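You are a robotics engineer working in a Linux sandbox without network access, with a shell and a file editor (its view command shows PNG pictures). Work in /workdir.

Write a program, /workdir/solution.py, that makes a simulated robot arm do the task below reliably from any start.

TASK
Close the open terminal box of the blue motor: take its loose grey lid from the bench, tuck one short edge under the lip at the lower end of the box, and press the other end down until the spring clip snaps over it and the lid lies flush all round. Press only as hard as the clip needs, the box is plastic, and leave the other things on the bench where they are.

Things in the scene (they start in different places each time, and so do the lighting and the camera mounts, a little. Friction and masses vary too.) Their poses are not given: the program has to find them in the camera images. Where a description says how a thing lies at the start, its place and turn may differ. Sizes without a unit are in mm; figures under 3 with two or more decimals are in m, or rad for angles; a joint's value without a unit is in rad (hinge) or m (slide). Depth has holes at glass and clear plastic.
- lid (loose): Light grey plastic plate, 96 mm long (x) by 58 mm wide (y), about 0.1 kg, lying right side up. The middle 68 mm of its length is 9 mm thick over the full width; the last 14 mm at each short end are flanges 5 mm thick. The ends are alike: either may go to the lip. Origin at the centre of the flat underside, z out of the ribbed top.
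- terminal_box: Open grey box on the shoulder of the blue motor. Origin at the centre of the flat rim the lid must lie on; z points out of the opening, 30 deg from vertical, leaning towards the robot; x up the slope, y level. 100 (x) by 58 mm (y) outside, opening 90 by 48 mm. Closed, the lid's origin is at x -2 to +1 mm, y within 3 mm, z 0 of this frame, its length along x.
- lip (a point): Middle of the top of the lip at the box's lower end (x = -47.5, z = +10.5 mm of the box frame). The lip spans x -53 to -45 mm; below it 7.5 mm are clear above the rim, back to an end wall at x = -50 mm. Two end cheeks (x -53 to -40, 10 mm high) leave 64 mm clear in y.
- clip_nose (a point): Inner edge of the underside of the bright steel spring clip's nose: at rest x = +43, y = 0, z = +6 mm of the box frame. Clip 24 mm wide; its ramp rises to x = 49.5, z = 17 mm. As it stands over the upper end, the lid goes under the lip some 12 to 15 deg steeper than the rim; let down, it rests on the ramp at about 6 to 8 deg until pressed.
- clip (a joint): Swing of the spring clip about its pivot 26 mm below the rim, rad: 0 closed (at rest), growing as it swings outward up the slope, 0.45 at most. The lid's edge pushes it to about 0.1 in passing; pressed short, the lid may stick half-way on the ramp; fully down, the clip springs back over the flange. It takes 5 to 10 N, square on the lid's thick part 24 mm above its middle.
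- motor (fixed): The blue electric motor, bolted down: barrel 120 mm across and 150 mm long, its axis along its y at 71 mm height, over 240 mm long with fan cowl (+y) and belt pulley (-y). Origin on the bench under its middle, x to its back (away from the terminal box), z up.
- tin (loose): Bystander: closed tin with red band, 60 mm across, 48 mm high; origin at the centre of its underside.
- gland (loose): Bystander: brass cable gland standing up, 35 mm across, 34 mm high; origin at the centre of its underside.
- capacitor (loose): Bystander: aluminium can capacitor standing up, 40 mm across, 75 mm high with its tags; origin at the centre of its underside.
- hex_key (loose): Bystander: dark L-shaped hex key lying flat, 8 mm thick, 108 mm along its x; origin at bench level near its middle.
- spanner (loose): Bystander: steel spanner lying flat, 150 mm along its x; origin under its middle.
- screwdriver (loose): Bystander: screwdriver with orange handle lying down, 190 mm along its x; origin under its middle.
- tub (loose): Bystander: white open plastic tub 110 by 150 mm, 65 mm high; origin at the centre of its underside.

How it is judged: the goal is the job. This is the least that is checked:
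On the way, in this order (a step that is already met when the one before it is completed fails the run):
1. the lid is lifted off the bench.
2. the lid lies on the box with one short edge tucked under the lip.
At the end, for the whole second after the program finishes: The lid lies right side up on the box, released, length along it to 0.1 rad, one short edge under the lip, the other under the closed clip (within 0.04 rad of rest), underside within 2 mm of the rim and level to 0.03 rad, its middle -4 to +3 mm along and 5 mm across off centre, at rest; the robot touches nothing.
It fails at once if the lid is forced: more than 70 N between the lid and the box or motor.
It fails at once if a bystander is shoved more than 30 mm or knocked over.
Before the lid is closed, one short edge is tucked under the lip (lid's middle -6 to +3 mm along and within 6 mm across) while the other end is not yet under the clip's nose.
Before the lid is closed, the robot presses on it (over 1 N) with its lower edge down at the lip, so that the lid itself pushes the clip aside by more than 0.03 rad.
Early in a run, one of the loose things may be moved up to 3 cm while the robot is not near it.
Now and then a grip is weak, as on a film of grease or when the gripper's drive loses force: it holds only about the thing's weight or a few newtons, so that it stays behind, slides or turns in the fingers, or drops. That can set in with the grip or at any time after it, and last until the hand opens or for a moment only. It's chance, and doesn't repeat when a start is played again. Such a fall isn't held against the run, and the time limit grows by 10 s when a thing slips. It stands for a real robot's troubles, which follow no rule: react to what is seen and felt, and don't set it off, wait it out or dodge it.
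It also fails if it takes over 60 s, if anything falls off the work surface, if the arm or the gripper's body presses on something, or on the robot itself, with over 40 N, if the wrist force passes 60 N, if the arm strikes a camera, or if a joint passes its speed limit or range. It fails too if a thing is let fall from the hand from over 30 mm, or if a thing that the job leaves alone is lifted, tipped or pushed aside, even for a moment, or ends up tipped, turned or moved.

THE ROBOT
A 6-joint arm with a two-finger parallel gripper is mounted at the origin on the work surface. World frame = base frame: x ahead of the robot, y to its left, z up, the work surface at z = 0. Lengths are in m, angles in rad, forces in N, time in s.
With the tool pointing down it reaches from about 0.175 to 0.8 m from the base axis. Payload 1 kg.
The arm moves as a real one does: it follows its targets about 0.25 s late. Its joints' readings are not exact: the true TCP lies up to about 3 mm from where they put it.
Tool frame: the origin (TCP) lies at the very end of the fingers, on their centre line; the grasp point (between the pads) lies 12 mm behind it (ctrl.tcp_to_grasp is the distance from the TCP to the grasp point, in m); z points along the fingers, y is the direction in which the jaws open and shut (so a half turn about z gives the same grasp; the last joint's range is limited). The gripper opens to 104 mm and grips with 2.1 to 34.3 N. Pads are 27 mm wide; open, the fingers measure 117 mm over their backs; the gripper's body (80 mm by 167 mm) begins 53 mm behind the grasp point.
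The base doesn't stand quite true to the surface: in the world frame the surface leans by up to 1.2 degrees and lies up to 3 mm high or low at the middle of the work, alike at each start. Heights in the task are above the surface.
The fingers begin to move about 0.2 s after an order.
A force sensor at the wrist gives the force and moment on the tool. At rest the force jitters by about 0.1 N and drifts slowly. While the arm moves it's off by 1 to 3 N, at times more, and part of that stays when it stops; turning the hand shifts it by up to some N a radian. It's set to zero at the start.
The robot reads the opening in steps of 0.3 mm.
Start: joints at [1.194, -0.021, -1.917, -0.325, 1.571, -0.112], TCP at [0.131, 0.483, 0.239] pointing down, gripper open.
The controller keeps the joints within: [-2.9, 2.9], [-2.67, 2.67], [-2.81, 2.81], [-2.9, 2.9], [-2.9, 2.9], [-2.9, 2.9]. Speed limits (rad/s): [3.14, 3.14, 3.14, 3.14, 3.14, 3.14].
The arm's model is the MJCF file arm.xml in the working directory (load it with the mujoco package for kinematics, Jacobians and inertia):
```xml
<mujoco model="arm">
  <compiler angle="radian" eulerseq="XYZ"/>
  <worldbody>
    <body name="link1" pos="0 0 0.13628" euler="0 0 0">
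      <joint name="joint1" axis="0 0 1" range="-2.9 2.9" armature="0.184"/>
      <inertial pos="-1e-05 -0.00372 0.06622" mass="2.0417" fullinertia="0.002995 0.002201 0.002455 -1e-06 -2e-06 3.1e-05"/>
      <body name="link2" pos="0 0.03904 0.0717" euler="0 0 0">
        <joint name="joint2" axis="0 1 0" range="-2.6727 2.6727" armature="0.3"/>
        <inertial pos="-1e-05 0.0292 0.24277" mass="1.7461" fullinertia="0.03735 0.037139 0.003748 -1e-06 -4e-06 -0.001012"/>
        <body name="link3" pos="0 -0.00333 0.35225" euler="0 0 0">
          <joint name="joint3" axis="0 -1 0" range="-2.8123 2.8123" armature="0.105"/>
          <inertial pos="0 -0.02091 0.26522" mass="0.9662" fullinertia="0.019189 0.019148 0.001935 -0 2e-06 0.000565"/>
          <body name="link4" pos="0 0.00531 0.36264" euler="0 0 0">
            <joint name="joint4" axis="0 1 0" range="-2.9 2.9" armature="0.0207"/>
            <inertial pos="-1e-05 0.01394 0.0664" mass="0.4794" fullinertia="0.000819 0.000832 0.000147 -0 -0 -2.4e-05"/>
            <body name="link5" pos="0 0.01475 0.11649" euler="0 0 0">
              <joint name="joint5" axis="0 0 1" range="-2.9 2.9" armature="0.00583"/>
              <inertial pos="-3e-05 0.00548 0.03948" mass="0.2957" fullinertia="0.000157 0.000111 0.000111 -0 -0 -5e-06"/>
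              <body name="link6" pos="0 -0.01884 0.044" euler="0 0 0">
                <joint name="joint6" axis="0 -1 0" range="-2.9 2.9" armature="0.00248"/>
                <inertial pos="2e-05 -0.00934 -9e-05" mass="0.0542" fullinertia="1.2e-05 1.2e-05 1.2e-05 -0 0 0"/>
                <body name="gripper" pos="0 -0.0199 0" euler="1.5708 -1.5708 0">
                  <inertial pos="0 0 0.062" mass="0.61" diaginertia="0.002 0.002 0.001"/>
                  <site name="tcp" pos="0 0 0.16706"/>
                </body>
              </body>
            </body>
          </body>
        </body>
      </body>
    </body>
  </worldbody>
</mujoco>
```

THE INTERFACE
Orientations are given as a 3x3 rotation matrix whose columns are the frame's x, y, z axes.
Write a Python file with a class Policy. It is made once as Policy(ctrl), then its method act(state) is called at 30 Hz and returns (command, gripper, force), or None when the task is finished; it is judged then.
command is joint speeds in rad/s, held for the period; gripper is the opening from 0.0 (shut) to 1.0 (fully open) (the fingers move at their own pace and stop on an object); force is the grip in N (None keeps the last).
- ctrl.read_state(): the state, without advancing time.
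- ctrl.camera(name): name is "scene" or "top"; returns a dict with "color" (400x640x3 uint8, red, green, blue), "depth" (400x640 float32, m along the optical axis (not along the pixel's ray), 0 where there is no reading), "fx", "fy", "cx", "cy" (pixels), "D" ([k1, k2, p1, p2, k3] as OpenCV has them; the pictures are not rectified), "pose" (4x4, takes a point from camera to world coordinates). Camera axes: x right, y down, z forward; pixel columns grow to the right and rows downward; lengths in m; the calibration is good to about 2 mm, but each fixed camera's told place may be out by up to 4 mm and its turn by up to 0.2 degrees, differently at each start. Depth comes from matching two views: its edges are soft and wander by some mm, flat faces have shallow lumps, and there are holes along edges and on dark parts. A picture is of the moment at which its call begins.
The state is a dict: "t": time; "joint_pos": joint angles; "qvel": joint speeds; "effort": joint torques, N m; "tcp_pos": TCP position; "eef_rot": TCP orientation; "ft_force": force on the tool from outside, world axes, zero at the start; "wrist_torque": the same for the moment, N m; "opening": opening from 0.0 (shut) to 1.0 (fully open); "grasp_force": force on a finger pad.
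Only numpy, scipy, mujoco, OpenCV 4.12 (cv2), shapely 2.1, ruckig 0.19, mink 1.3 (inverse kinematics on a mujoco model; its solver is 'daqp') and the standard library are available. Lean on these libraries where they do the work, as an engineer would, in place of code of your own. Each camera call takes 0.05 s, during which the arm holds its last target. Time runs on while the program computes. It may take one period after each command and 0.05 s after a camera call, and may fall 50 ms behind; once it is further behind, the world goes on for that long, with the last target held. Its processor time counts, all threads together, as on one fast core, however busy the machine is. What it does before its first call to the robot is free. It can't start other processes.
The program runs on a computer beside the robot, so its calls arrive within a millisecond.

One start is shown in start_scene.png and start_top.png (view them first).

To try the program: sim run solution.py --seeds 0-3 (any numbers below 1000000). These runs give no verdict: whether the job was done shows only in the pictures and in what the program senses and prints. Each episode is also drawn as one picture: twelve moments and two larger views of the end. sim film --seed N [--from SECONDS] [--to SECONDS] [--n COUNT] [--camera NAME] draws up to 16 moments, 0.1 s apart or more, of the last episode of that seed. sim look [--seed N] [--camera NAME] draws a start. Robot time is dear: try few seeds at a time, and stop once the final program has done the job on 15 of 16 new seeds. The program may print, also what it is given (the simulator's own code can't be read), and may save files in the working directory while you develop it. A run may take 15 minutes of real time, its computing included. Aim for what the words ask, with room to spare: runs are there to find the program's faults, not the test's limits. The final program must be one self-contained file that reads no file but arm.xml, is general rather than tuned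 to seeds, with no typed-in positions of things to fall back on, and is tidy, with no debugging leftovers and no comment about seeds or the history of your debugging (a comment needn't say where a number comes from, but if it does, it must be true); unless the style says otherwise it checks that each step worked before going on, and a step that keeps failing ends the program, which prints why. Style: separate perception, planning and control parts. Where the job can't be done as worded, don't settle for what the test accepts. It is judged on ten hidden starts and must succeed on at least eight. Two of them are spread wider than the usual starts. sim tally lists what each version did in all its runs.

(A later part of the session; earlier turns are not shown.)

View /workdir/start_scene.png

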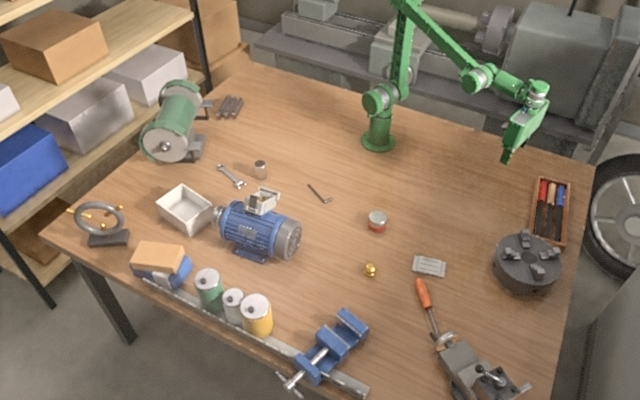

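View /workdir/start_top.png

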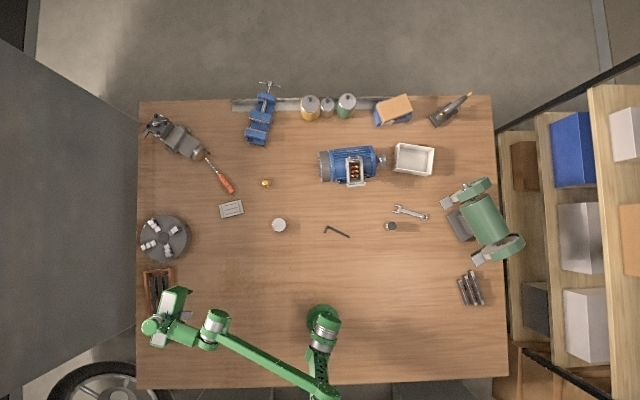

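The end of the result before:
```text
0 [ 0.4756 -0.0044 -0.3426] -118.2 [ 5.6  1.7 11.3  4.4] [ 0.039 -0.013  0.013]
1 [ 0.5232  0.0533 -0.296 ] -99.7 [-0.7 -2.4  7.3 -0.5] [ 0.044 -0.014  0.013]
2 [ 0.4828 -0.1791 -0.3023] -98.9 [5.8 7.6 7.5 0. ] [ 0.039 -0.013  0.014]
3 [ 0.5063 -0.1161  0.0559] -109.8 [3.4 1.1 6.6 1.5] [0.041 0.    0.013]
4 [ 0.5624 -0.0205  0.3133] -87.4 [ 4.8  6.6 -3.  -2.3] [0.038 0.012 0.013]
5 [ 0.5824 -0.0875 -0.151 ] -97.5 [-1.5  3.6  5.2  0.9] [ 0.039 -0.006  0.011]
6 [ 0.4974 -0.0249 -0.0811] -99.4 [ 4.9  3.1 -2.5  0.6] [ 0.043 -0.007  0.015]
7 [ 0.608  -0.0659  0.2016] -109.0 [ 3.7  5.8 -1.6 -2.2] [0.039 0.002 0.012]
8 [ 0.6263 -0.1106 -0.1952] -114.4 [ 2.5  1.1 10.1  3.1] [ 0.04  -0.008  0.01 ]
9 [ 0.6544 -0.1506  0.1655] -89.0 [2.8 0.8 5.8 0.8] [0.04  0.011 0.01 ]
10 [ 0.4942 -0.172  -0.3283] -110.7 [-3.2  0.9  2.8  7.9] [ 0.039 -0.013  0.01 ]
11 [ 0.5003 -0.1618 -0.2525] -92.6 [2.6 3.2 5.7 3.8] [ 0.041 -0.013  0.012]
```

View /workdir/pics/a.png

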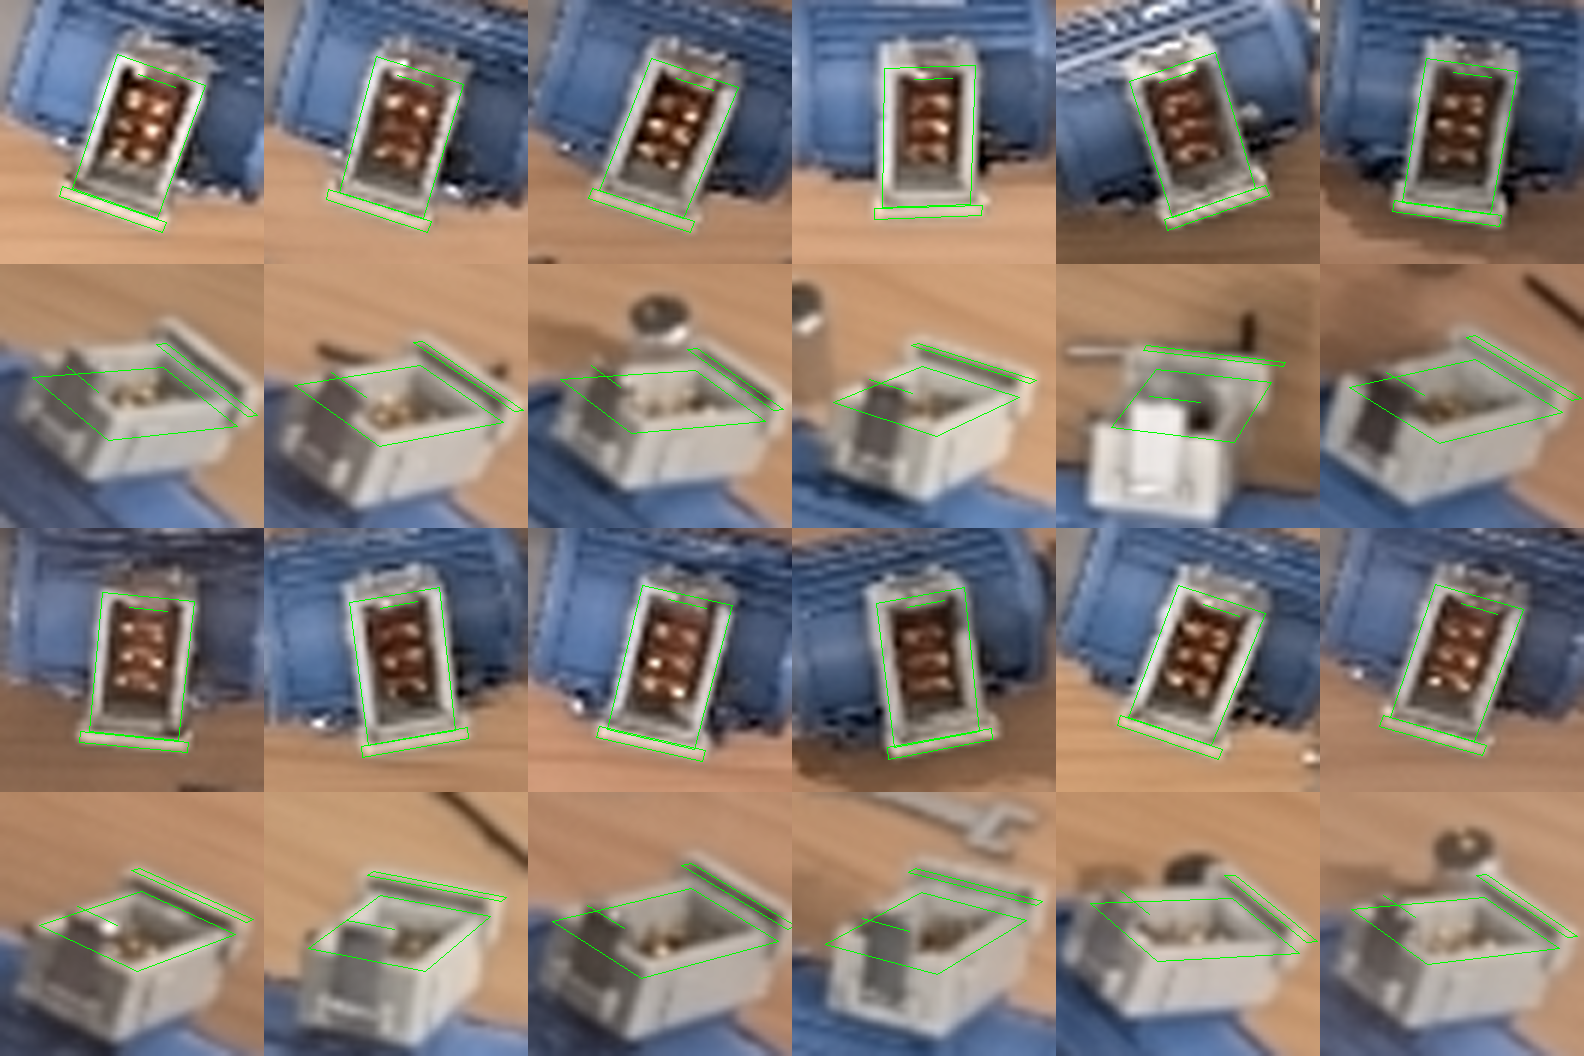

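```bash
cd /workdir; cat >> percep.py <<'E'
def grid(x0,x1,y0,y1,z,st=2.):
    x,y=np.meshgrid(np.linspace(x0,x1,max(1,int((x1-x0)/st)+1)),np.linspace(y0,y1,max(1,int((y1-y0)/st)+1)))
    return np.c_[x.ravel(),y.ravel(),np.full(x.size,z)]*MM
E
cat percep.py > e1.py; cat >> e1.py <<'E'
import mujoco, mink, ruckig, pickle, time
DT=1/30
class Policy:
    def __init__(s,ctrl):
        s.c=ctrl; s.m=mujoco.MjModel.from_xml_path('arm.xml'); s.cfg=mink.Configuration(s.m)
        s.task=mink.FrameTask('tcp','site',1.,.3,lm_damping=1e-3); s.g=s.run(); s.log=[]; s.open=1.; s.force=10.; s.tag=''
    def act(s,st):
        s.st=st
        try: v=next(s.g)
        except StopIteration:
            pickle.dump(s.log,open('data/e1.pkl','wb')); return None
        s.log.append(dict(st,q=s.q.copy(),x=s.x.copy(),tag=s.tag,op=s.open))
        return v,s.open,s.force
    def R(s,x): return s.Rb@rot('z',x[3])@rot('y',-x[4])@np.diag([1.,-1,-1])
    def step(s,x):
        s.x=np.array(x); s.task.set_target(mink.SE3.from_rotation_and_translation(mink.SO3.from_matrix(s.R(x)),s.x[:3]))
        for i in range(2): s.cfg.integrate_inplace(mink.solve_ik(s.cfg,[s.task],1.,'daqp',1e-8),1.)
        v=np.clip((s.cfg.q-s.q)/DT,-2,2); s.q=s.q+v*DT
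        yield v
    def move(s,x,v=.4):
        o=ruckig.Ruckig(5,DT); i=ruckig.InputParameter(5); out=ruckig.OutputParameter(5)
        i.current_position=list(s.x); i.target_position=list(x); i.max_velocity=[v]*3+[1.5]*2; i.max_acceleration=[1.]*3+[3]*2; i.max_jerk=[6.]*3+[20]*2
        i.synchronization=ruckig.Synchronization.Phase
        while True:
            r=o.update(i,out); out.pass_to_input(i); yield from s.step(out.new_position)
            if r!=ruckig.Result.Working: break
    def wait(s,t):
        for i in range(int(t*30)): yield from s.step(s.x)
    def touch(s,d,v,dist,th=4):
        f0=np.mean([l['ft_force'] for l in s.log[-5:]],0)
        for i in range(int(dist/v*30)):
            yield from s.step(s.x+np.r_[d*v*DT,0,0])
            if -(s.st['ft_force']-f0)@d>th: break
        print(s.tag,'contact',s.B(s.st['tcp_pos']),s.B(s.x[:3]))
    def B(s,p): return ((p-s.o)@s.Rx/MM).round(2)
    def run(s):
        t0=time.process_time()
        top=View([s.c.camera('top') for i in range(3)]); pl=plane(top)
        n=np.r_[-pl[:2],1]; n/=np.linalg.norm(n); s.Rb=Rotation.align_vectors([n],[[0,0,1]])[0].as_matrix()
        v=top; z0=pl@[.5,0,1]; v.depth*=(v.eye[2]+.002)/(v.eye[2]-z0); v.P=v.eye+v.rays*v.depth[...,None]
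        pos=np.vstack([grid(-38,46,26.5,26.5,0),grid(-38,46,-26.5,-26.5,0),grid(-49,-49,-32,32,10.5),grid(47.5,47.5,-26,26,0,4)])
        neg=np.vstack([grid(-34,46,35,35,0),grid(-34,46,-35,-35,0),grid(-10,36,18,18,0),grid(-10,36,-18,-18,0),grid(-58,-58,-32,32,5),grid(34,34,-18,18,0,4)])
        P=top.P;col=top.color
        m=top.valid&(P[...,2]>.155)&(P[...,2]<.21)&(P[...,0]>.3)&(P[...,0]<.8)&(abs(P[...,1])<.35)
        c0=np.median(P[m],0); img=col.min(2)
        def frame(p): return s.Rb@rot('z',p[2])@rot('y',-np.pi/6),np.array([p[0],p[1],.157])
        def cost(p):
            R,o=frame(p); return -(top.sample(img,pos@R.T+o).mean()-top.sample(img,neg@R.T+o).mean())
        c=[(cost([c0[0]+dx,c0[1]+dy,a]),c0[0]+dx,c0[1]+dy,a) for dx in np.arange(-.045,-.03,.005) for dy in np.arange(-.02,.021,.005) for a in np.arange(-.6,.61,.1)]
        p=np.array(min(c)[1:]); p=minimize(cost,p,method='Nelder-Mead',options=dict(initial_simplex=p+np.r_[np.zeros((1,3)),np.diag([.002,.002,.03])],xatol=1e-4,fatol=.01)).x
        R,o=frame(p); s.o=o; s.Rx=R; print(p,time.process_time()-t0,s.c.read_state()['t'])
        pickle.dump((o,R),open('data/e1b.pkl','wb'))
        s.q=s.st['joint_pos'].copy(); s.cfg.update(s.q); E=s.st['eef_rot']
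        s.x=np.r_[s.st['tcp_pos'],np.arctan2(E[1,0],E[0,0]),0]
        X=lambda x,y,z: np.r_[o+R@np.array([x,y,z])*MM,p[2],np.pi/6]
        s.tag='go'; s.open=.88
        yield from s.move(X(18,0,90)); yield from s.move(X(18,0,20),.2); yield from s.wait(.5)
        s.tag='down'; yield from s.move(X(18,0,-8),.03); yield from s.wait(.7)
        s.tag='pinch'; s.force=6; s.open=.4; yield from s.wait(1.5)
        s.tag='open'; s.open=.88; yield from s.wait(.7)
        s.tag='shift'; yield from s.move(X(18,6,-8),.03); yield from s.wait(.7)
        s.tag='pinch2'; s.force=6; s.open=.4; yield from s.wait(1.5)
        s.tag='open'; s.open=.88; yield from s.wait(.7)
        s.tag='shift'; yield from s.move(X(18,-6,-8),.03); yield from s.wait(.7)
        s.tag='pinch3'; s.force=6; s.open=.4; yield from s.wait(1.5)
        s.tag='open'; s.open=.88; yield from s.wait(.7)
        s.tag='up'; yield from s.move(X(18,0,12),.1); s.open=.45;  yield from s.move(X(-10,0,12),.1);  yield from s.wait(.7)
        s.tag='z'; yield from s.touch(-R[:,2],.008,.025); z=s.B(s.st['tcp_pos'])[2]
        s.tag='zhold'; yield from s.wait(1)
        s.tag='up'; yield from s.move(X(-10,0,z+3),.1); yield from s.wait(.7)
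        s.tag='x'; yield from s.touch(-R[:,0],.012,.04)
        s.tag='xhold'; yield from s.wait(1)
        s.tag='up'; yield from s.move(X(-10,0,z+3),.1); yield from s.move(X(-10,0,60),.1); yield from s.wait(.7)
E
sim run e1.py --seeds 0-0 --film
cat > pl.py <<'E'
import pickle,numpy as np,sys
np.set_printoptions(precision=2,suppress=True,linewidth=200,floatmode='fixed',sign=' ')
L=pickle.load(open('data/e1.pkl','rb')); o,R=pickle.load(open('data/e1b.pkl','rb'))
for i,l in enumerate(L):
    if i%4==0 or l['tag'] in('zhold',) or (l['tag']=='pinch2' and i%2==0): print('%.2f %-6s'%(l['t'],l['tag']),(l['x'][:3]-o)@R*1e3,(l['tcp_pos']-o)@R*1e3,l['ft_force']@R,l['wrist_torque']@R,'%.1f %.1f'%(l['opening']*104,l['grasp_force']))
E
python pl.py
```

```text
seed 0: ran (25.05 s)
  peaks (forces smoothed over 0.04 s; joint_speed as a share of its limit): {'wrist_N': 25.27, 'joint_speed': 0.36}
  printed:
    [ 0.47554163 -0.00436857 -0.34701489] 0.19862267999999994 0.15
    z contact [-8.39 -1.06  4.7 ] [-10.     0.     1.87]
    x contact [-31.11  -1.11   8.81] [-36.8   0.    7.7]
seed 0 drawn, picture: /workdir/pics/film_13_0.png
1 run
0.00 go     [-383.98  338.76  317.44] [-384.04  338.78  317.44] [ 0.00  0.00  0.00] [ 0.00 -0.00  0.00] 103.9 0.0
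0.28 go     [-378.65  336.00  314.92] [-383.89  338.95  317.68] [ 0.36 -0.44 -0.13] [-0.01  0.01  0.00] 103.9 0.0
0.42 go     [-356.47  323.90  302.61] [-381.32  339.33  318.17] [-0.78  0.05  0.76] [ 0.02  0.03 -0.02] 96.1 0.0
0.55 go     [-320.45  298.73  282.21] [-370.99  334.40  312.82] [-1.27  0.75 -0.71] [ 0.01  0.03 -0.02] 91.8 0.0
0.68 go     [-279.71  261.50  258.96] [-347.75  320.90  300.15] [-1.38  0.46  1.79] [ 0.03  0.02  0.01] 91.5 0.0
0.82 go     [-238.28  222.04  235.29] [-313.54  296.23  281.75] [-0.31 -0.75  1.89] [-0.01 -0.01  0.00] 91.5 0.0
0.95 go     [-196.86  182.57  211.62] [-273.98  262.98  260.06] [ 1.36 -1.66 -1.24] [-0.06 -0.04  0.00] 91.5 0.0
1.08 go     [-155.43  143.11  187.96] [-233.09  225.86  236.81] [ 3.09  1.48  0.70] [-0.11 -0.08  0.02] 91.5 0.0
1.22 go     [-114.00  103.65  164.29] [-192.11  187.47  212.93] [ 4.83  0.30 -2.77] [-0.13 -0.06  0.01] 91.5 0.0
1.35 go     [-72.60  64.27 140.64] [-151.18  148.75  188.90] [ 2.75 -0.36 -2.56] [-0.15 -0.06  0.00] 91.5 0.0
1.48 go     [-32.77  29.99 117.95] [-110.05  109.78  165.30] [ 7.02 -1.71 -0.28] [-0.18 -0.05 -0.02] 91.5 0.0
1.62 go     [-0.16  9.63 99.55] [-68.65  70.98 142.23] [ 6.18 -2.32  0.56] [-0.19 -0.07 -0.04] 91.5 0.0
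1.75 go     [ 15.79   1.10  90.87] [-33.20  38.39 120.22] [ 6.61 -3.74 -1.36] [-0.25 -0.07 -0.04] 91.5 0.0
1.88 go     [18.00 -0.00 90.00] [ -5.28  16.46 104.53] [ 7.92 -5.40 -1.76] [-0.24 -0.07 -0.06] 91.5 0.0
2.02 go     [18.00 -0.00 87.27] [  9.68   4.67  95.91] [ 7.50 -5.65 -0.70] [-0.22 -0.05 -0.08] 91.5 0.0
2.15 go     [18.00 -0.00 70.12] [ 16.20   0.28  91.95] [ 6.49 -5.21 -0.63] [-0.22 -0.03 -0.06] 91.5 0.0
2.28 go     [18.00 -0.00 43.67] [18.84 -0.52 84.18] [ 7.47 -4.97  0.07] [-0.21 -0.03 -0.04] 91.5 0.0
2.42 go     [18.00 -0.00 24.17] [ 19.45   0.92  67.45] [ 6.92 -4.54 -0.36] [-0.15 -0.00 -0.07] 91.5 0.0
2.55 go     [18.00 -0.00 20.01] [19.69 -0.40 46.12] [ 6.92 -5.46 -0.70] [-0.20 -0.03 -0.07] 91.5 0.0
2.68 go     [18.00 -0.00 20.00] [19.49 -1.53 31.05] [ 6.69 -5.27 -1.15] [-0.18 -0.02 -0.08] 91.5 0.0
2.82 go     [18.00 -0.00 20.00] [19.56 -1.54 24.52] [ 7.28 -5.46 -0.91] [-0.20 -0.02 -0.07] 91.5 0.0
2.95 go     [18.00 -0.00 20.00] [19.63 -1.33 22.14] [ 7.29 -5.39 -0.56] [-0.20 -0.01 -0.08] 91.5 0.0
3.08 go     [18.00 -0.00 20.00] [19.59 -1.18 21.27] [ 7.31 -5.34 -0.67] [-0.20 -0.02 -0.06] 91.5 0.0
3.22 down   [18.00 -0.00 17.83] [19.53 -1.13 20.93] [ 7.44 -5.56 -0.48] [-0.21 -0.02 -0.08] 91.5 0.0
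3.35 down   [18.00 -0.00 13.22] [19.57 -1.08 20.22] [ 7.39 -5.81 -0.22] [-0.21 -0.02 -0.08] 91.5 0.0
3.48 down   [18.00 -0.00  8.61] [19.52 -1.10 17.56] [ 6.94 -5.18 -0.37] [-0.20 -0.02 -0.05] 91.5 0.0
3.62 down   [18.00 -0.00  3.99] [19.46 -1.13 13.65] [ 6.66 -5.65 -0.79] [-0.21 -0.02 -0.07] 91.5 0.0
3.75 down   [18.00 -0.00 -0.62] [19.46 -1.14  9.29] [ 7.01 -5.45 -0.85] [-0.21 -0.02 -0.07] 91.5 0.0
3.88 down   [18.00 -0.00 -5.23] [19.47 -1.15  4.77] [ 7.38 -5.57 -0.73] [-0.22 -0.01 -0.08] 91.5 0.0
4.02 down   [18.00 -0.00 -7.99] [19.48 -1.16  0.19] [ 6.74 -5.17 -0.03] [-0.20  0.01 -0.06] 91.5 0.0
4.15 down   [18.00 -0.00 -8.00] [19.41 -1.18 -3.94] [ 7.08 -5.68 -0.63] [-0.20 -0.02 -0.07] 91.5 0.0
4.28 down   [18.00 -0.00 -8.00] [19.42 -1.18 -6.08] [ 7.14 -5.50 -0.80] [-0.20 -0.01 -0.07] 91.5 0.0
4.42 down   [18.00 -0.00 -8.00] [19.46 -1.17 -6.87] [ 7.03 -5.32 -0.50] [-0.21 -0.01 -0.08] 91.5 0.0
4.55 down   [18.00 -0.00 -8.00] [19.47 -1.16 -7.15] [ 7.21 -5.28 -0.51] [-0.21 -0.01 -0.08] 91.5 0.0
4.68 down   [18.00 -0.00 -8.00] [19.46 -1.16 -7.25] [ 7.10 -5.79 -0.16] [-0.22 -0.01 -0.08] 91.5 0.0
4.82 pinch  [18.00 -0.00 -8.00] [19.45 -1.16 -7.29] [ 7.05 -5.47 -0.65] [-0.21 -0.01 -0.08] 91.5 0.0
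4.95 pinch  [18.00 -0.00 -8.00] [19.44 -1.17 -7.32] [ 7.13 -5.35 -0.62] [-0.22 -0.01 -0.07] 91.5 0.0
5.08 pinch  [18.00 -0.00 -8.00] [19.43 -1.17 -7.33] [ 7.16 -5.54 -0.51] [-0.20 -0.01 -0.06] 73.6 0.0
5.22 pinch  [18.00 -0.00 -8.00] [19.56 -2.60 -7.45] [ 3.50 -7.91  3.57] [-0.62  0.66 -0.08] 58.2 6.0
5.35 pinch  [18.00 -0.00 -8.00] [19.56 -2.60 -7.45] [ 3.54 -7.44  3.83] [-0.64  0.67 -0.09] 58.2 6.0
5.48 pinch  [18.00 -0.00 -8.00] [19.57 -2.60 -7.45] [ 3.27 -7.66  3.53] [-0.62  0.69 -0.08] 58.2 6.0
5.62 pinch  [18.00 -0.00 -8.00] [19.56 -2.60 -7.45] [ 3.31 -7.74  3.80] [-0.63  0.68 -0.08] 58.2 6.0
5.75 pinch  [18.00 -0.00 -8.00] [19.56 -2.60 -7.45] [ 3.19 -7.78  3.37] [-0.63  0.68 -0.09] 58.2 6.0
5.88 pinch  [18.00 -0.00 -8.00] [19.56 -2.60 -7.45] [ 3.30 -7.81  3.57] [-0.64  0.69 -0.08] 58.2 6.0
6.02 pinch  [18.00 -0.00 -8.00] [19.57 -2.60 -7.45] [ 3.14 -7.61  3.60] [-0.62  0.68 -0.08] 58.2 6.0
6.15 pinch  [18.00 -0.00 -8.00] [19.57 -2.60 -7.45] [ 3.41 -7.81  3.31] [-0.64  0.68 -0.08] 58.2 6.0
6.28 open   [18.00 -0.00 -8.00] [19.56 -2.60 -7.45] [ 2.87 -7.82  3.54] [-0.63  0.68 -0.07] 58.2 6.0
6.42 open   [18.00 -0.00 -8.00] [19.56 -2.60 -7.45] [ 3.18 -7.66  3.41] [-0.62  0.67 -0.09] 58.2 6.0
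6.55 open   [18.00 -0.00 -8.00] [19.48 -0.80 -7.25] [ 6.55 -6.51 -0.48] [-0.23 -0.01 -0.06] 67.9 0.0
6.68 open   [18.00 -0.00 -8.00] [19.40 -0.44 -7.18] [ 7.41 -5.38 -0.75] [-0.20  0.00 -0.06] 89.6 0.0
6.82 open   [18.00 -0.00 -8.00] [19.63 -1.18 -7.32] [ 7.05 -5.08 -0.79] [-0.15  0.02 -0.07] 91.5 0.0
6.95 open   [18.00 -0.00 -8.00] [19.67 -1.27 -7.30] [ 6.98 -5.58 -0.15] [-0.23 -0.00 -0.08] 91.5 0.0
7.08 shift  [18.00  2.00 -8.00] [19.68 -1.27 -7.31] [ 7.23 -5.39 -0.88] [-0.21 -0.01 -0.07] 91.5 0.0
7.22 shift  [18.00  5.74 -8.00] [19.69 -1.05 -7.35] [ 6.77 -5.55 -0.53] [-0.20 -0.00 -0.06] 91.5 0.0
7.35 shift  [18.00  6.00 -8.00] [19.74  1.16 -7.32] [ 7.64 -5.24 -0.37] [-0.19 -0.01 -0.07] 91.5 0.0
7.48 shift  [18.00  6.00 -8.00] [19.61  3.29 -7.32] [ 7.16 -5.28 -0.73] [-0.21 -0.03 -0.08] 91.5 0.0
7.62 shift  [18.00  6.00 -8.00] [19.52  4.29 -7.33] [ 7.17 -5.45 -0.53] [-0.20 -0.03 -0.10] 91.5 0.0
7.75 shift  [18.00  6.00 -8.00] [19.47  4.66 -7.33] [ 6.97 -5.45 -0.68] [-0.22 -0.01 -0.07] 91.5 0.0
7.88 shift  [18.00  6.00 -8.00] [19.46  4.79 -7.33] [ 7.34 -5.78 -0.61] [-0.20 -0.02 -0.08] 91.5 0.0
8.02 pinch2 [18.00  6.00 -8.00] [19.45  4.83 -7.33] [ 7.38 -5.59 -0.53] [-0.20 -0.02 -0.07] 91.5 0.0
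8.08 pinch2 [18.00  6.00 -8.00] [19.45  4.83 -7.33] [ 7.36 -5.38 -0.81] [-0.19 -0.01 -0.07] 91.5 0.0
8.15 pinch2 [18.00  6.00 -8.00] [19.45  4.84 -7.33] [ 7.24 -5.23 -0.55] [-0.21 -0.03 -0.07] 91.5 0.0
8.22 pinch2 [18.00  6.00 -8.00] [19.44  4.84 -7.34] [ 7.26 -5.55 -0.53] [-0.20 -0.02 -0.09] 91.5 0.0
8.28 pinch2 [18.00  6.00 -8.00] [19.44  4.84 -7.34] [ 7.11 -5.49 -0.74] [-0.19 -0.02 -0.07] 81.7 0.0
8.35 pinch2 [18.00  6.00 -8.00] [19.69  0.80 -7.82] [  3.52 -16.83   2.85] [-1.79  0.79 -0.26] 65.0 3.6
8.42 pinch2 [18.00  6.00 -8.00] [19.75 -2.54 -8.16] [  1.00 -16.63   7.74] [-2.45  1.04 -0.19] 58.7 5.9
8.48 pinch2 [18.00  6.00 -8.00] [19.78 -2.59 -8.15] [  0.43 -15.96   9.44] [-2.38  1.25 -0.27] 58.5 5.7
8.55 pinch2 [18.00  6.00 -8.00] [19.79 -2.61 -8.16] [ -0.19 -15.98   9.69] [-2.39  1.30 -0.29] 58.5 5.9
8.62 pinch2 [18.00  6.00 -8.00] [19.79 -2.62 -8.16] [  0.01 -16.32   9.82] [-2.39  1.28 -0.27] 58.5 6.0
8.68 pinch2 [18.00  6.00 -8.00] [19.78 -2.62 -8.16] [ -0.06 -15.99   9.62] [-2.37  1.27 -0.27] 58.5 6.0
8.75 pinch2 [18.00  6.00 -8.00] [19.79 -2.62 -8.16] [ -0.09 -16.04   9.58] [-2.38  1.27 -0.25] 58.5 6.0
8.82 pinch2 [18.00  6.00 -8.00] [19.79 -2.62 -8.16] [ -0.28 -15.97   9.62] [-2.38  1.27 -0.26] 58.5 6.0
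8.88 pinch2 [18.00  6.00 -8.00] [19.78 -2.62 -8.16] [ -0.04 -16.05   9.59] [-2.38  1.27 -0.27] 58.5 6.0
8.95 pinch2 [18.00  6.00 -8.00] [19.78 -2.61 -8.16] [ -0.09 -15.91   9.88] [-2.39  1.27 -0.26] 58.5 6.0
9.02 pinch2 [18.00  6.00 -8.00] [19.79 -2.62 -8.16] [  0.15 -15.87   9.74] [-2.37  1.27 -0.27] 58.5 6.0
9.08 pinch2 [18.00  6.00 -8.00] [19.79 -2.62 -8.16] [ -0.10 -15.98   9.79] [-2.37  1.27 -0.28] 58.5 6.0
9.15 pinch2 [18.00  6.00 -8.00] [19.79 -2.62 -8.16] [  0.10 -16.06   9.65] [-2.39  1.27 -0.26] 58.5 6.0
9.22 pinch2 [18.00  6.00 -8.00] [19.78 -2.62 -8.16] [  0.17 -16.18   9.78] [-2.36  1.28 -0.28] 58.5 6.0
9.28 pinch2 [18.00  6.00 -8.00] [19.79 -2.62 -8.16] [  0.11 -15.94   9.69] [-2.38  1.26 -0.25] 58.5 6.0
9.35 pinch2 [18.00  6.00 -8.00] [19.78 -2.61 -8.16] [  0.16 -16.03   9.57] [-2.39  1.26 -0.27] 58.5 6.0
9.42 pinch2 [18.00  6.00 -8.00] [19.78 -2.62 -8.16] [  0.03 -15.95   9.55] [-2.36  1.27 -0.27] 58.5 6.0
9.48 pinch2 [18.00  6.00 -8.00] [19.79 -2.62 -8.16] [  0.16 -15.95   9.65] [-2.37  1.28 -0.27] 58.5 6.0
9.62 open   [18.00  6.00 -8.00] [19.78 -2.61 -8.16] [  0.10 -16.00   9.69] [-2.38  1.26 -0.25] 58.5 6.0
9.75 open   [18.00  6.00 -8.00] [19.80 -0.95 -7.99] [  4.87 -10.71   4.53] [-1.37  0.33 -0.09] 61.7 3.7
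9.88 open   [18.00  6.00 -8.00] [18.89  6.23 -7.22] [ 7.03 -5.33 -0.57] [-0.15 -0.00 -0.06] 87.7 0.0
10.02 open   [18.00  6.00 -8.00] [19.04  5.95 -7.25] [ 6.71 -5.35 -0.44] [-0.20 -0.01 -0.07] 91.2 0.0
10.15 open   [18.00  6.00 -8.00] [19.38  4.97 -7.45] [ 6.88 -4.01 -0.90] [-0.06 -0.01 -0.08] 91.5 0.0
10.28 shift  [18.00  4.99 -8.00] [19.47  4.82 -7.41] [ 7.21 -5.38 -0.56] [-0.23 -0.00 -0.07] 91.5 0.0
10.42 shift  [18.00  0.81 -8.00] [19.47  4.80 -7.43] [ 7.25 -5.55 -0.29] [-0.21 -0.00 -0.08] 91.5 0.0
10.55 shift  [18.00 -3.44 -8.00] [19.87  3.82 -7.49] [ 7.55 -5.26 -0.52] [-0.19 -0.02 -0.06] 91.5 0.0
10.68 shift  [18.00 -5.99 -8.00] [19.63  0.07 -7.65] [ 7.97 -5.33 -0.13] [-0.19 -0.02 -0.07] 91.5 0.0
10.82 shift  [18.00 -6.00 -8.00] [19.63 -4.22 -7.61] [ 7.04 -6.12 -0.58] [-0.20 -0.03 -0.06] 91.5 0.0
10.95 shift  [18.00 -6.00 -8.00] [19.55 -6.19 -7.47] [ 7.32 -5.52 -0.68] [-0.22 -0.00 -0.08] 91.5 0.0
11.08 shift  [18.00 -6.00 -8.00] [19.50 -6.88 -7.38] [ 7.10 -5.64 -0.91] [-0.20 -0.02 -0.08] 91.5 0.0
11.22 shift  [18.00 -6.00 -8.00] [19.46 -7.08 -7.34] [ 6.54 -5.31 -0.87] [-0.20 -0.02 -0.08] 91.5 0.0
11.35 shift  [18.00 -6.00 -8.00] [19.44 -7.13 -7.33] [ 7.01 -5.44 -0.65] [-0.20  0.01 -0.06] 91.5 0.0
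11.48 pinch3 [18.00 -6.00 -8.00] [19.42 -7.16 -7.33] [ 6.92 -5.36 -0.68] [-0.20 -0.01 -0.07] 91.5 0.0
11.62 pinch3 [18.00 -6.00 -8.00] [19.42 -7.16 -7.32] [ 6.83 -5.51 -0.70] [-0.20 -0.01 -0.09] 91.5 0.0
11.75 pinch3 [18.00 -6.00 -8.00] [19.41 -7.17 -7.33] [ 7.18 -5.62 -0.66] [-0.19 -0.01 -0.06] 73.6 0.0
11.88 pinch3 [18.00 -6.00 -8.00] [18.61 -2.55 -6.71] [ 7.52 -2.18 -1.91] [ 0.52 -0.11 -0.15] 58.2 6.0
12.02 pinch3 [18.00 -6.00 -8.00] [18.61 -2.55 -6.71] [ 7.88 -1.72 -2.24] [ 0.53 -0.15 -0.14] 58.2 6.0
12.15 pinch3 [18.00 -6.00 -8.00] [18.61 -2.55 -6.71] [ 8.19 -1.67 -2.24] [ 0.55 -0.20 -0.14] 58.2 6.0
12.28 pinch3 [18.00 -6.00 -8.00] [18.61 -2.55 -6.71] [ 8.57 -1.64 -2.70] [ 0.57 -0.26 -0.13] 58.2 6.0
12.42 pinch3 [18.00 -6.00 -8.00] [18.61 -2.55 -6.70] [ 8.64 -1.50 -3.10] [ 0.58 -0.34 -0.14] 58.2 6.0
12.55 pinch3 [18.00 -6.00 -8.00] [18.61 -2.55 -6.70] [ 9.27 -1.39 -3.16] [ 0.58 -0.38 -0.15] 58.2 6.0
12.68 pinch3 [18.00 -6.00 -8.00] [18.60 -2.55 -6.70] [ 9.18 -1.23 -3.42] [ 0.62 -0.38 -0.15] 58.2 6.0
12.82 pinch3 [18.00 -6.00 -8.00] [18.61 -2.55 -6.70] [ 9.07 -1.37 -3.48] [ 0.58 -0.38 -0.14] 58.2 6.0
12.95 open   [18.00 -6.00 -8.00] [18.61 -2.55 -6.70] [ 8.94 -1.35 -3.31] [ 0.60 -0.38 -0.14] 58.2 6.0
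13.08 open   [18.00 -6.00 -8.00] [18.61 -2.56 -6.70] [ 9.23 -1.31 -3.17] [ 0.59 -0.38 -0.15] 58.2 6.0
13.22 open   [18.00 -6.00 -8.00] [18.63 -5.56 -7.01] [ 7.03 -6.17 -0.25] [-0.26 -0.01 -0.07] 67.9 0.0
13.35 open   [18.00 -6.00 -8.00] [18.69 -6.95 -7.44] [ 7.21 -4.65 -0.58] [-0.11 -0.01 -0.07] 89.6 0.0
13.48 open   [18.00 -6.00 -8.00] [18.63 -6.97 -7.42] [ 6.55 -5.26 -0.28] [-0.21 -0.01 -0.07] 91.5 0.0
13.62 open   [18.00 -6.00 -8.00] [18.72 -7.28 -7.46] [ 6.91 -5.49 -0.52] [-0.22 -0.02 -0.06] 91.5 0.0
13.75 up     [18.00 -5.18 -5.28] [18.72 -7.23 -7.46] [ 6.88 -5.51 -0.29] [-0.18 -0.02 -0.08] 91.5 0.0
13.88 up     [18.00 -1.94  5.53] [18.94 -7.32 -6.76] [ 6.85 -5.99 -0.96] [-0.22 -0.03 -0.08] 91.5 0.0
14.02 up     [18.00 -0.05 11.84] [19.27 -6.05 -1.85] [ 6.95 -5.77 -0.07] [-0.19 -0.01 -0.07] 91.5 0.0
14.15 up     [17.64 -0.00 12.00] [19.74 -3.52  5.74] [ 6.71 -4.66 -0.18] [-0.21 -0.01 -0.09] 91.5 0.0
14.28 up     [ 9.28 -0.00 12.00] [19.54 -1.78 10.21] [ 7.17 -5.45 -0.51] [-0.20 -0.02 -0.06] 91.5 0.0
14.42 up     [-4.88  0.00 12.00] [16.55 -1.53 11.69] [ 7.62 -5.23 -0.80] [-0.20 -0.03 -0.06] 73.6 0.0
14.55 up     [-9.97  0.00 12.00] [ 7.80 -1.28 12.17] [ 7.42 -5.33 -0.80] [-0.19 -0.00 -0.08] 49.3 0.0
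14.68 up     [-10.00   0.00  12.00] [-1.50 -1.13 12.26] [ 6.92 -5.39 -0.40] [-0.20 -0.00 -0.06] 46.8 0.0
14.82 up     [-10.00   0.00  12.00] [-6.02 -1.07 12.47] [ 7.01 -5.46 -0.21] [-0.21 -0.02 -0.07] 46.8 0.0
14.95 up     [-10.00   0.00  12.00] [-7.64 -1.07 12.62] [ 7.01 -5.67 -0.69] [-0.18 -0.02 -0.08] 46.8 0.0
15.08 up     [-10.00   0.00  12.00] [-8.21 -1.09 12.66] [ 6.97 -5.28 -0.31] [-0.20 -0.02 -0.07] 46.8 0.0
15.22 up     [-10.00   0.00  12.00] [-8.42 -1.09 12.68] [ 7.22 -5.51 -0.65] [-0.23 -0.02 -0.09] 46.8 0.0
15.35 z      [-10.00   0.00  11.47] [-8.51 -1.09 12.67] [ 7.38 -5.77 -0.38] [-0.22 -0.02 -0.08] 46.8 0.0
15.48 z      [-10.00   0.00  10.40] [-8.40 -1.08 12.76] [ 7.05 -5.57 -0.23] [-0.21 -0.01 -0.08] 46.8 0.0
15.62 z      [-10.00   0.00   9.33] [-8.31 -1.03 12.58] [ 7.79 -5.59 -0.50] [-0.21 -0.03 -0.09] 46.8 0.0
15.75 z      [-10.00   0.00   8.27] [-8.86 -0.97 11.36] [ 7.59 -5.54 -0.95] [-0.19 -0.03 -0.08] 46.8 0.0
15.88 z      [-10.00   0.00   7.20] [-9.47 -0.92 10.00] [ 7.37 -5.36 -0.83] [-0.21 -0.02 -0.06] 46.8 0.0
16.02 z      [-10.00   0.00   6.13] [-9.36 -0.94  8.86] [ 7.01 -5.53 -0.42] [-0.20 -0.02 -0.07] 46.8 0.0
16.15 z      [-10.00   0.00   5.07] [-8.98 -1.00  7.84] [ 7.12 -5.46 -0.70] [-0.21 -0.02 -0.07] 46.8 0.0
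16.28 z      [-10.00   0.00   4.00] [-8.75 -1.06  6.80] [ 6.91 -5.57 -0.58] [-0.20 -0.01 -0.08] 46.8 0.0
16.42 z      [-10.00   0.00   2.93] [-8.65 -1.10  5.75] [ 7.24 -6.07 -0.37] [-0.19  0.00 -0.07] 46.8 0.0
16.55 z      [-10.00   0.00   1.87] [-8.54 -1.09  4.76] [ 5.96 -5.75  1.57] [-0.24  0.14 -0.07] 46.8 1.0
16.58 zhold  [-10.00   0.00   1.87] [-8.39 -1.06  4.70] [ 5.10 -6.86  4.12] [-0.34  0.37 -0.03] 46.8 2.3
16.62 zhold  [-10.00   0.00   1.87] [-8.36 -1.05  4.66] [ 3.73 -7.98  6.83] [-0.41  0.63 -0.00] 46.8 3.7
16.65 zhold  [-10.00   0.00   1.87] [-8.34 -1.01  4.71] [ 3.80 -8.75  7.66] [-0.63  0.63 -0.01] 46.8 3.8
16.68 zhold  [-10.00   0.00   1.87] [-8.30 -0.99  4.67] [ 1.72 -9.57 10.58] [-0.71  0.92  0.05] 46.8 5.2
16.72 zhold  [-10.00   0.00   1.87] [-8.28 -0.99  4.61] [ -0.23 -10.12  14.12] [-0.76  1.35  0.10] 46.8 6.9
16.75 zhold  [-10.00   0.00   1.87] [-8.26 -0.96  4.64] [ -0.51 -11.28  14.57] [-0.98  1.37  0.10] 46.8 7.0
16.78 zhold  [-10.00   0.00   1.87] [-8.24 -0.96  4.60] [ -1.74 -12.04  16.62] [-0.97  1.65  0.13] 46.8 8.1
16.82 zhold  [-10.00   0.00   1.87] [-8.23 -0.94  4.59] [ -2.11 -12.25  17.24] [-1.06  1.73  0.14] 46.8 8.5
16.85 zhold  [-10.00   0.00   1.87] [-8.22 -0.94  4.57] [ -2.98 -12.60  18.58] [-1.08  1.89  0.18] 46.8 9.0
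16.88 zhold  [-10.00   0.00   1.87] [-8.20 -0.94  4.57] [ -3.24 -12.94  19.08] [-1.13  1.97  0.17] 46.8 9.4
16.92 zhold  [-10.00   0.00   1.87] [-8.19 -0.93  4.56] [ -3.75 -13.09  19.65] [-1.11  2.03  0.19] 46.8 9.5
16.95 zhold  [-10.00   0.00   1.87] [-8.20 -0.93  4.56] [ -3.70 -13.16  19.83] [-1.13  2.05  0.17] 46.8 9.6
16.98 zhold  [-10.00   0.00   1.87] [-8.20 -0.93  4.55] [ -3.56 -12.95  20.13] [-1.15  2.06  0.19] 46.8 9.7
17.02 zhold  [-10.00   0.00   1.87] [-8.19 -0.93  4.55] [ -3.95 -13.05  20.09] [-1.14  2.08  0.18] 46.8 9.8
17.05 zhold  [-10.00   0.00   1.87] [-8.20 -0.93  4.55] [ -3.96 -13.40  20.22] [-1.15  2.10  0.18] 46.8 9.9
17.08 zhold  [-10.00   0.00   1.87] [-8.19 -0.93  4.55] [ -3.93 -13.26  20.42] [-1.15  2.09  0.20] 46.8 9.9
17.12 zhold  [-10.00   0.00   1.87] [-8.19 -0.93  4.55] [ -4.03 -13.28  20.48] [-1.15  2.12  0.19] 46.8 10.0
17.15 zhold  [-10.00   0.00   1.87] [-8.20 -0.93  4.54] [ -4.35 -13.67  20.49] [-1.17  2.11  0.19] 46.8 10.0
17.18 zhold  [-10.00   0.00   1.87] [-8.20 -0.93  4.54] [ -4.17 -13.44  20.57] [-1.16  2.13  0.19] 46.8 10.0
17.22 zhold  [-10.00   0.00   1.87] [-8.20 -0.92  4.55] [ -4.15 -13.33  20.47] [-1.16  2.11  0.18] 46.8 10.0
17.25 zhold  [-10.00   0.00   1.87] [-8.20 -0.93  4.54] [ -4.60 -13.31  20.81] [-1.15  2.12  0.21] 46.8 10.0
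17.28 zhold  [-10.00   0.00   1.87] [-8.19 -0.93  4.54] [ -4.17 -13.12  20.70] [-1.16  2.13  0.19] 46.8 10.0
17.32 zhold  [-10.00   0.00   1.87] [-8.19 -0.93  4.54] [ -4.01 -13.43  20.44] [-1.15  2.12  0.19] 46.8 10.0
17.35 zhold  [-10.00   0.00   1.87] [-8.19 -0.93  4.55] [ -4.19 -13.33  20.46] [-1.16  2.14  0.19] 46.8 10.1
17.38 zhold  [-10.00   0.00   1.87] [-8.19 -0.93  4.54] [ -3.94 -13.34  20.62] [-1.16  2.12  0.19] 46.8 10.1
17.42 zhold  [-10.00   0.00   1.87] [-8.19 -0.93  4.54] [ -4.34 -13.45  20.49] [-1.16  2.14  0.18] 46.8 10.1
17.45 zhold  [-10.00   0.00   1.87] [-8.20 -0.93  4.54] [ -4.20 -13.30  20.88] [-1.15  2.16  0.20] 46.8 10.1
17.48 zhold  [-10.00   0.00   1.87] [-8.19 -0.93  4.55] [ -4.40 -13.33  20.49] [-1.16  2.12  0.18] 46.8 10.1
17.52 zhold  [-10.00   0.00   1.87] [-8.19 -0.93  4.55] [ -4.25 -13.34  20.85] [-1.15  2.12  0.20] 46.8 10.1
17.55 zhold  [-10.00   0.00   1.87] [-8.19 -0.93  4.54] [ -4.14 -13.24  20.53] [-1.16  2.13  0.21] 46.8 10.1
17.62 up     [-10.00   0.00   2.21] [-8.19 -0.93  4.54] [ -4.22 -13.42  20.56] [-1.15  2.15  0.20] 46.8 10.1
17.75 up     [-10.00   0.00   6.59] [-8.20 -0.93  4.55] [ -4.04 -13.27  20.39] [-1.14  2.09  0.20] 46.8 10.0
17.88 up     [-10.00  -0.00   7.70] [-8.40 -1.05  4.79] [ 5.67 -6.44  3.21] [-0.34  0.24 -0.03] 46.8 1.8
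18.02 up     [-10.00  -0.00   7.70] [-8.24 -1.34  5.98] [ 6.26 -5.67 -0.27] [-0.20 -0.01 -0.06] 46.8 0.0
18.15 up     [-10.00  -0.00   7.70] [-7.64 -1.31  7.45] [ 7.16 -5.55 -0.57] [-0.21 -0.01 -0.08] 46.8 0.0
18.28 up     [-10.00  -0.00   7.70] [-7.81 -1.18  8.09] [ 7.31 -5.38 -0.89] [-0.21 -0.02 -0.06] 46.8 0.0
18.42 up     [-10.00  -0.00   7.70] [-8.19 -1.11  8.28] [ 7.10 -5.53 -0.62] [-0.21 -0.04 -0.08] 46.8 0.0
18.55 up     [-10.00  -0.00   7.70] [-8.39 -1.07  8.34] [ 7.28 -5.44 -0.53] [-0.20 -0.01 -0.08] 46.8 0.0
18.68 x      [-11.60   0.00   7.70] [-8.51 -1.06  8.37] [ 7.15 -5.50 -0.44] [-0.21 -0.02 -0.07] 46.8 0.0
18.82 x      [-13.20   0.00   7.70] [-9.34 -1.09  8.20] [ 6.96 -4.98 -0.42] [-0.21 -0.01 -0.07] 46.8 0.0
18.95 x      [-14.80   0.00   7.70] [-10.45  -1.09   8.27] [ 7.19 -5.29 -0.81] [-0.21 -0.02 -0.06] 46.8 0.0
19.08 x      [-16.40   0.00   7.70] [-11.86  -1.08   8.31] [ 6.92 -5.67 -0.71] [-0.19 -0.02 -0.06] 46.8 0.0
19.22 x      [-18.00   0.00   7.70] [-13.38  -1.07   8.33] [ 7.13 -5.32 -0.22] [-0.20 -0.02 -0.07] 46.8 0.0
19.35 x      [-19.60   0.00   7.70] [-14.94  -1.07   8.34] [ 7.00 -5.65 -0.95] [-0.20 -0.01 -0.07] 46.8 0.0
19.48 x      [-21.20   0.00   7.70] [-16.52  -1.07   8.35] [ 6.78 -5.52 -0.80] [-0.22 -0.01 -0.08] 46.8 0.0
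19.62 x      [-22.80   0.00   7.70] [-18.12  -1.07   8.36] [ 7.37 -5.19 -0.57] [-0.20 -0.01 -0.07] 46.8 0.0
19.75 x      [-24.40   0.00   7.70] [-19.71  -1.06   8.36] [ 7.10 -5.72 -0.42] [-0.20 -0.02 -0.06] 46.8 0.0
19.88 x      [-26.00   0.00   7.70] [-21.31  -1.06   8.36] [ 6.93 -5.64 -0.47] [-0.20 -0.02 -0.06] 46.8 0.0
20.02 x      [-27.60   0.00   7.70] [-22.91  -1.06   8.36] [ 7.04 -5.35 -0.73] [-0.18 -0.02 -0.08] 46.8 0.0
20.15 x      [-29.20   0.00   7.70] [-24.51  -1.05   8.36] [ 7.71 -5.77 -0.47] [-0.22 -0.02 -0.09] 46.8 0.0
20.28 x      [-30.80   0.00   7.70] [-26.11  -1.04   8.36] [ 7.30 -5.83 -0.33] [-0.19 -0.03 -0.07] 46.8 0.0
20.42 x      [-32.40   0.00   7.70] [-27.70  -1.05   8.36] [ 7.29 -5.48 -0.50] [-0.19 -0.02 -0.07] 46.8 0.0
20.55 x      [-34.00   0.00   7.70] [-29.29  -1.05   8.37] [ 7.15 -5.68 -0.70] [-0.18 -0.03 -0.10] 46.8 0.0
20.68 x      [-35.60   0.00   7.70] [-30.88  -1.06   8.37] [ 7.61 -5.61 -0.90] [-0.21 -0.03 -0.06] 46.8 0.0
20.82 xhold  [-36.80   0.00   7.70] [-31.11  -1.11   8.81] [11.82 -4.76 -5.30] [-0.03 -0.92 -0.04] 46.8 2.3
20.95 xhold  [-36.80   0.00   7.70] [-31.16  -1.18   9.26] [14.72 -4.17 -8.12] [ 0.13 -1.49  0.01] 46.8 3.8
21.08 xhold  [-36.80   0.00   7.70] [-31.18  -1.22   9.50] [16.01 -4.15 -9.68] [ 0.20 -1.71  0.03] 46.8 4.4
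21.22 xhold  [-36.80   0.00   7.70] [-31.19  -1.24   9.59] [ 16.88  -3.87 -10.29] [ 0.24 -1.83  0.02] 46.8 4.6
21.35 xhold  [-36.80   0.00   7.70] [-31.20  -1.24   9.60] [ 16.77  -3.89 -10.89] [ 0.24 -1.88  0.03] 46.8 4.8
21.48 xhold  [-36.80   0.00   7.70] [-31.19  -1.24   9.61] [ 16.98  -3.68 -10.92] [ 0.26 -1.90  0.04] 46.8 4.8
21.62 xhold  [-36.80   0.00   7.70] [-31.20  -1.24   9.61] [ 16.89  -3.60 -11.03] [ 0.27 -1.91  0.03] 46.8 4.8
21.75 xhold  [-36.80   0.00   7.70] [-31.20  -1.24   9.61] [ 16.70  -3.35 -11.07] [ 0.25 -1.91  0.05] 46.8 4.8
21.88 up     [-35.58   0.00   7.70] [-31.20  -1.24   9.61] [ 17.07  -3.72 -10.72] [ 0.25 -1.93  0.00] 46.8 4.8
22.02 up     [-24.61   0.00   7.70] [-31.20  -1.24   9.61] [ 17.06  -3.68 -11.10] [ 0.26 -1.92  0.04] 46.8 4.9
22.15 up     [-12.23   0.00   7.70] [-30.93  -1.03   8.58] [ 6.76 -5.45 -0.51] [-0.22 -0.04 -0.07] 46.8 0.1
22.28 up     [-10.00   0.00   7.70] [-23.13  -0.75   8.30] [ 7.10 -5.42 -0.53] [-0.19  0.00 -0.07] 46.8 0.0
22.42 up     [-10.00   0.00  10.43] [-14.27  -0.73   8.89] [ 6.94 -5.52 -0.45] [-0.21 -0.04 -0.07] 46.8 0.0
22.55 up     [-10.00   0.00  23.57] [-11.21  -0.97   8.82] [ 6.78 -5.63 -1.20] [-0.19 -0.02 -0.06] 46.8 0.0
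22.68 up     [-10.00   0.00  38.94] [-9.50 -1.28 14.18] [ 7.16 -6.05 -0.54] [-0.20  0.00 -0.07] 46.8 0.0
22.82 up     [-10.00   0.00  53.73] [-7.25 -1.19 26.00] [ 7.24 -4.50 -1.30] [-0.19 -0.03 -0.07] 46.8 0.0
22.95 up     [-10.00  -0.00  59.89] [-6.71 -1.11 39.84] [ 6.12 -5.20 -0.05] [-0.19 -0.02 -0.08] 46.8 0.0
23.08 up     [-10.00  -0.00  60.00] [-6.47 -0.87 51.80] [ 6.65 -5.69  0.37] [-0.21 -0.02 -0.09] 46.8 0.0
23.22 up     [-10.00  -0.00  60.00] [-7.53  0.02 57.75] [ 6.93 -5.32 -0.29] [-0.19 -0.01 -0.07] 46.8 0.0
23.35 up     [-10.00  -0.00  60.00] [-8.30 -0.15 59.72] [ 7.21 -5.16 -0.61] [-0.19 -0.00 -0.08] 46.8 0.0
23.48 up     [-10.00  -0.00  60.00] [-8.34 -1.17 60.20] [ 7.25 -5.30 -0.68] [-0.20 -0.01 -0.07] 46.8 0.0
23.62 up     [-10.00  -0.00  60.00] [-8.19 -2.01 60.31] [ 7.09 -5.77 -0.63] [-0.25 -0.01 -0.08] 46.8 0.0
```

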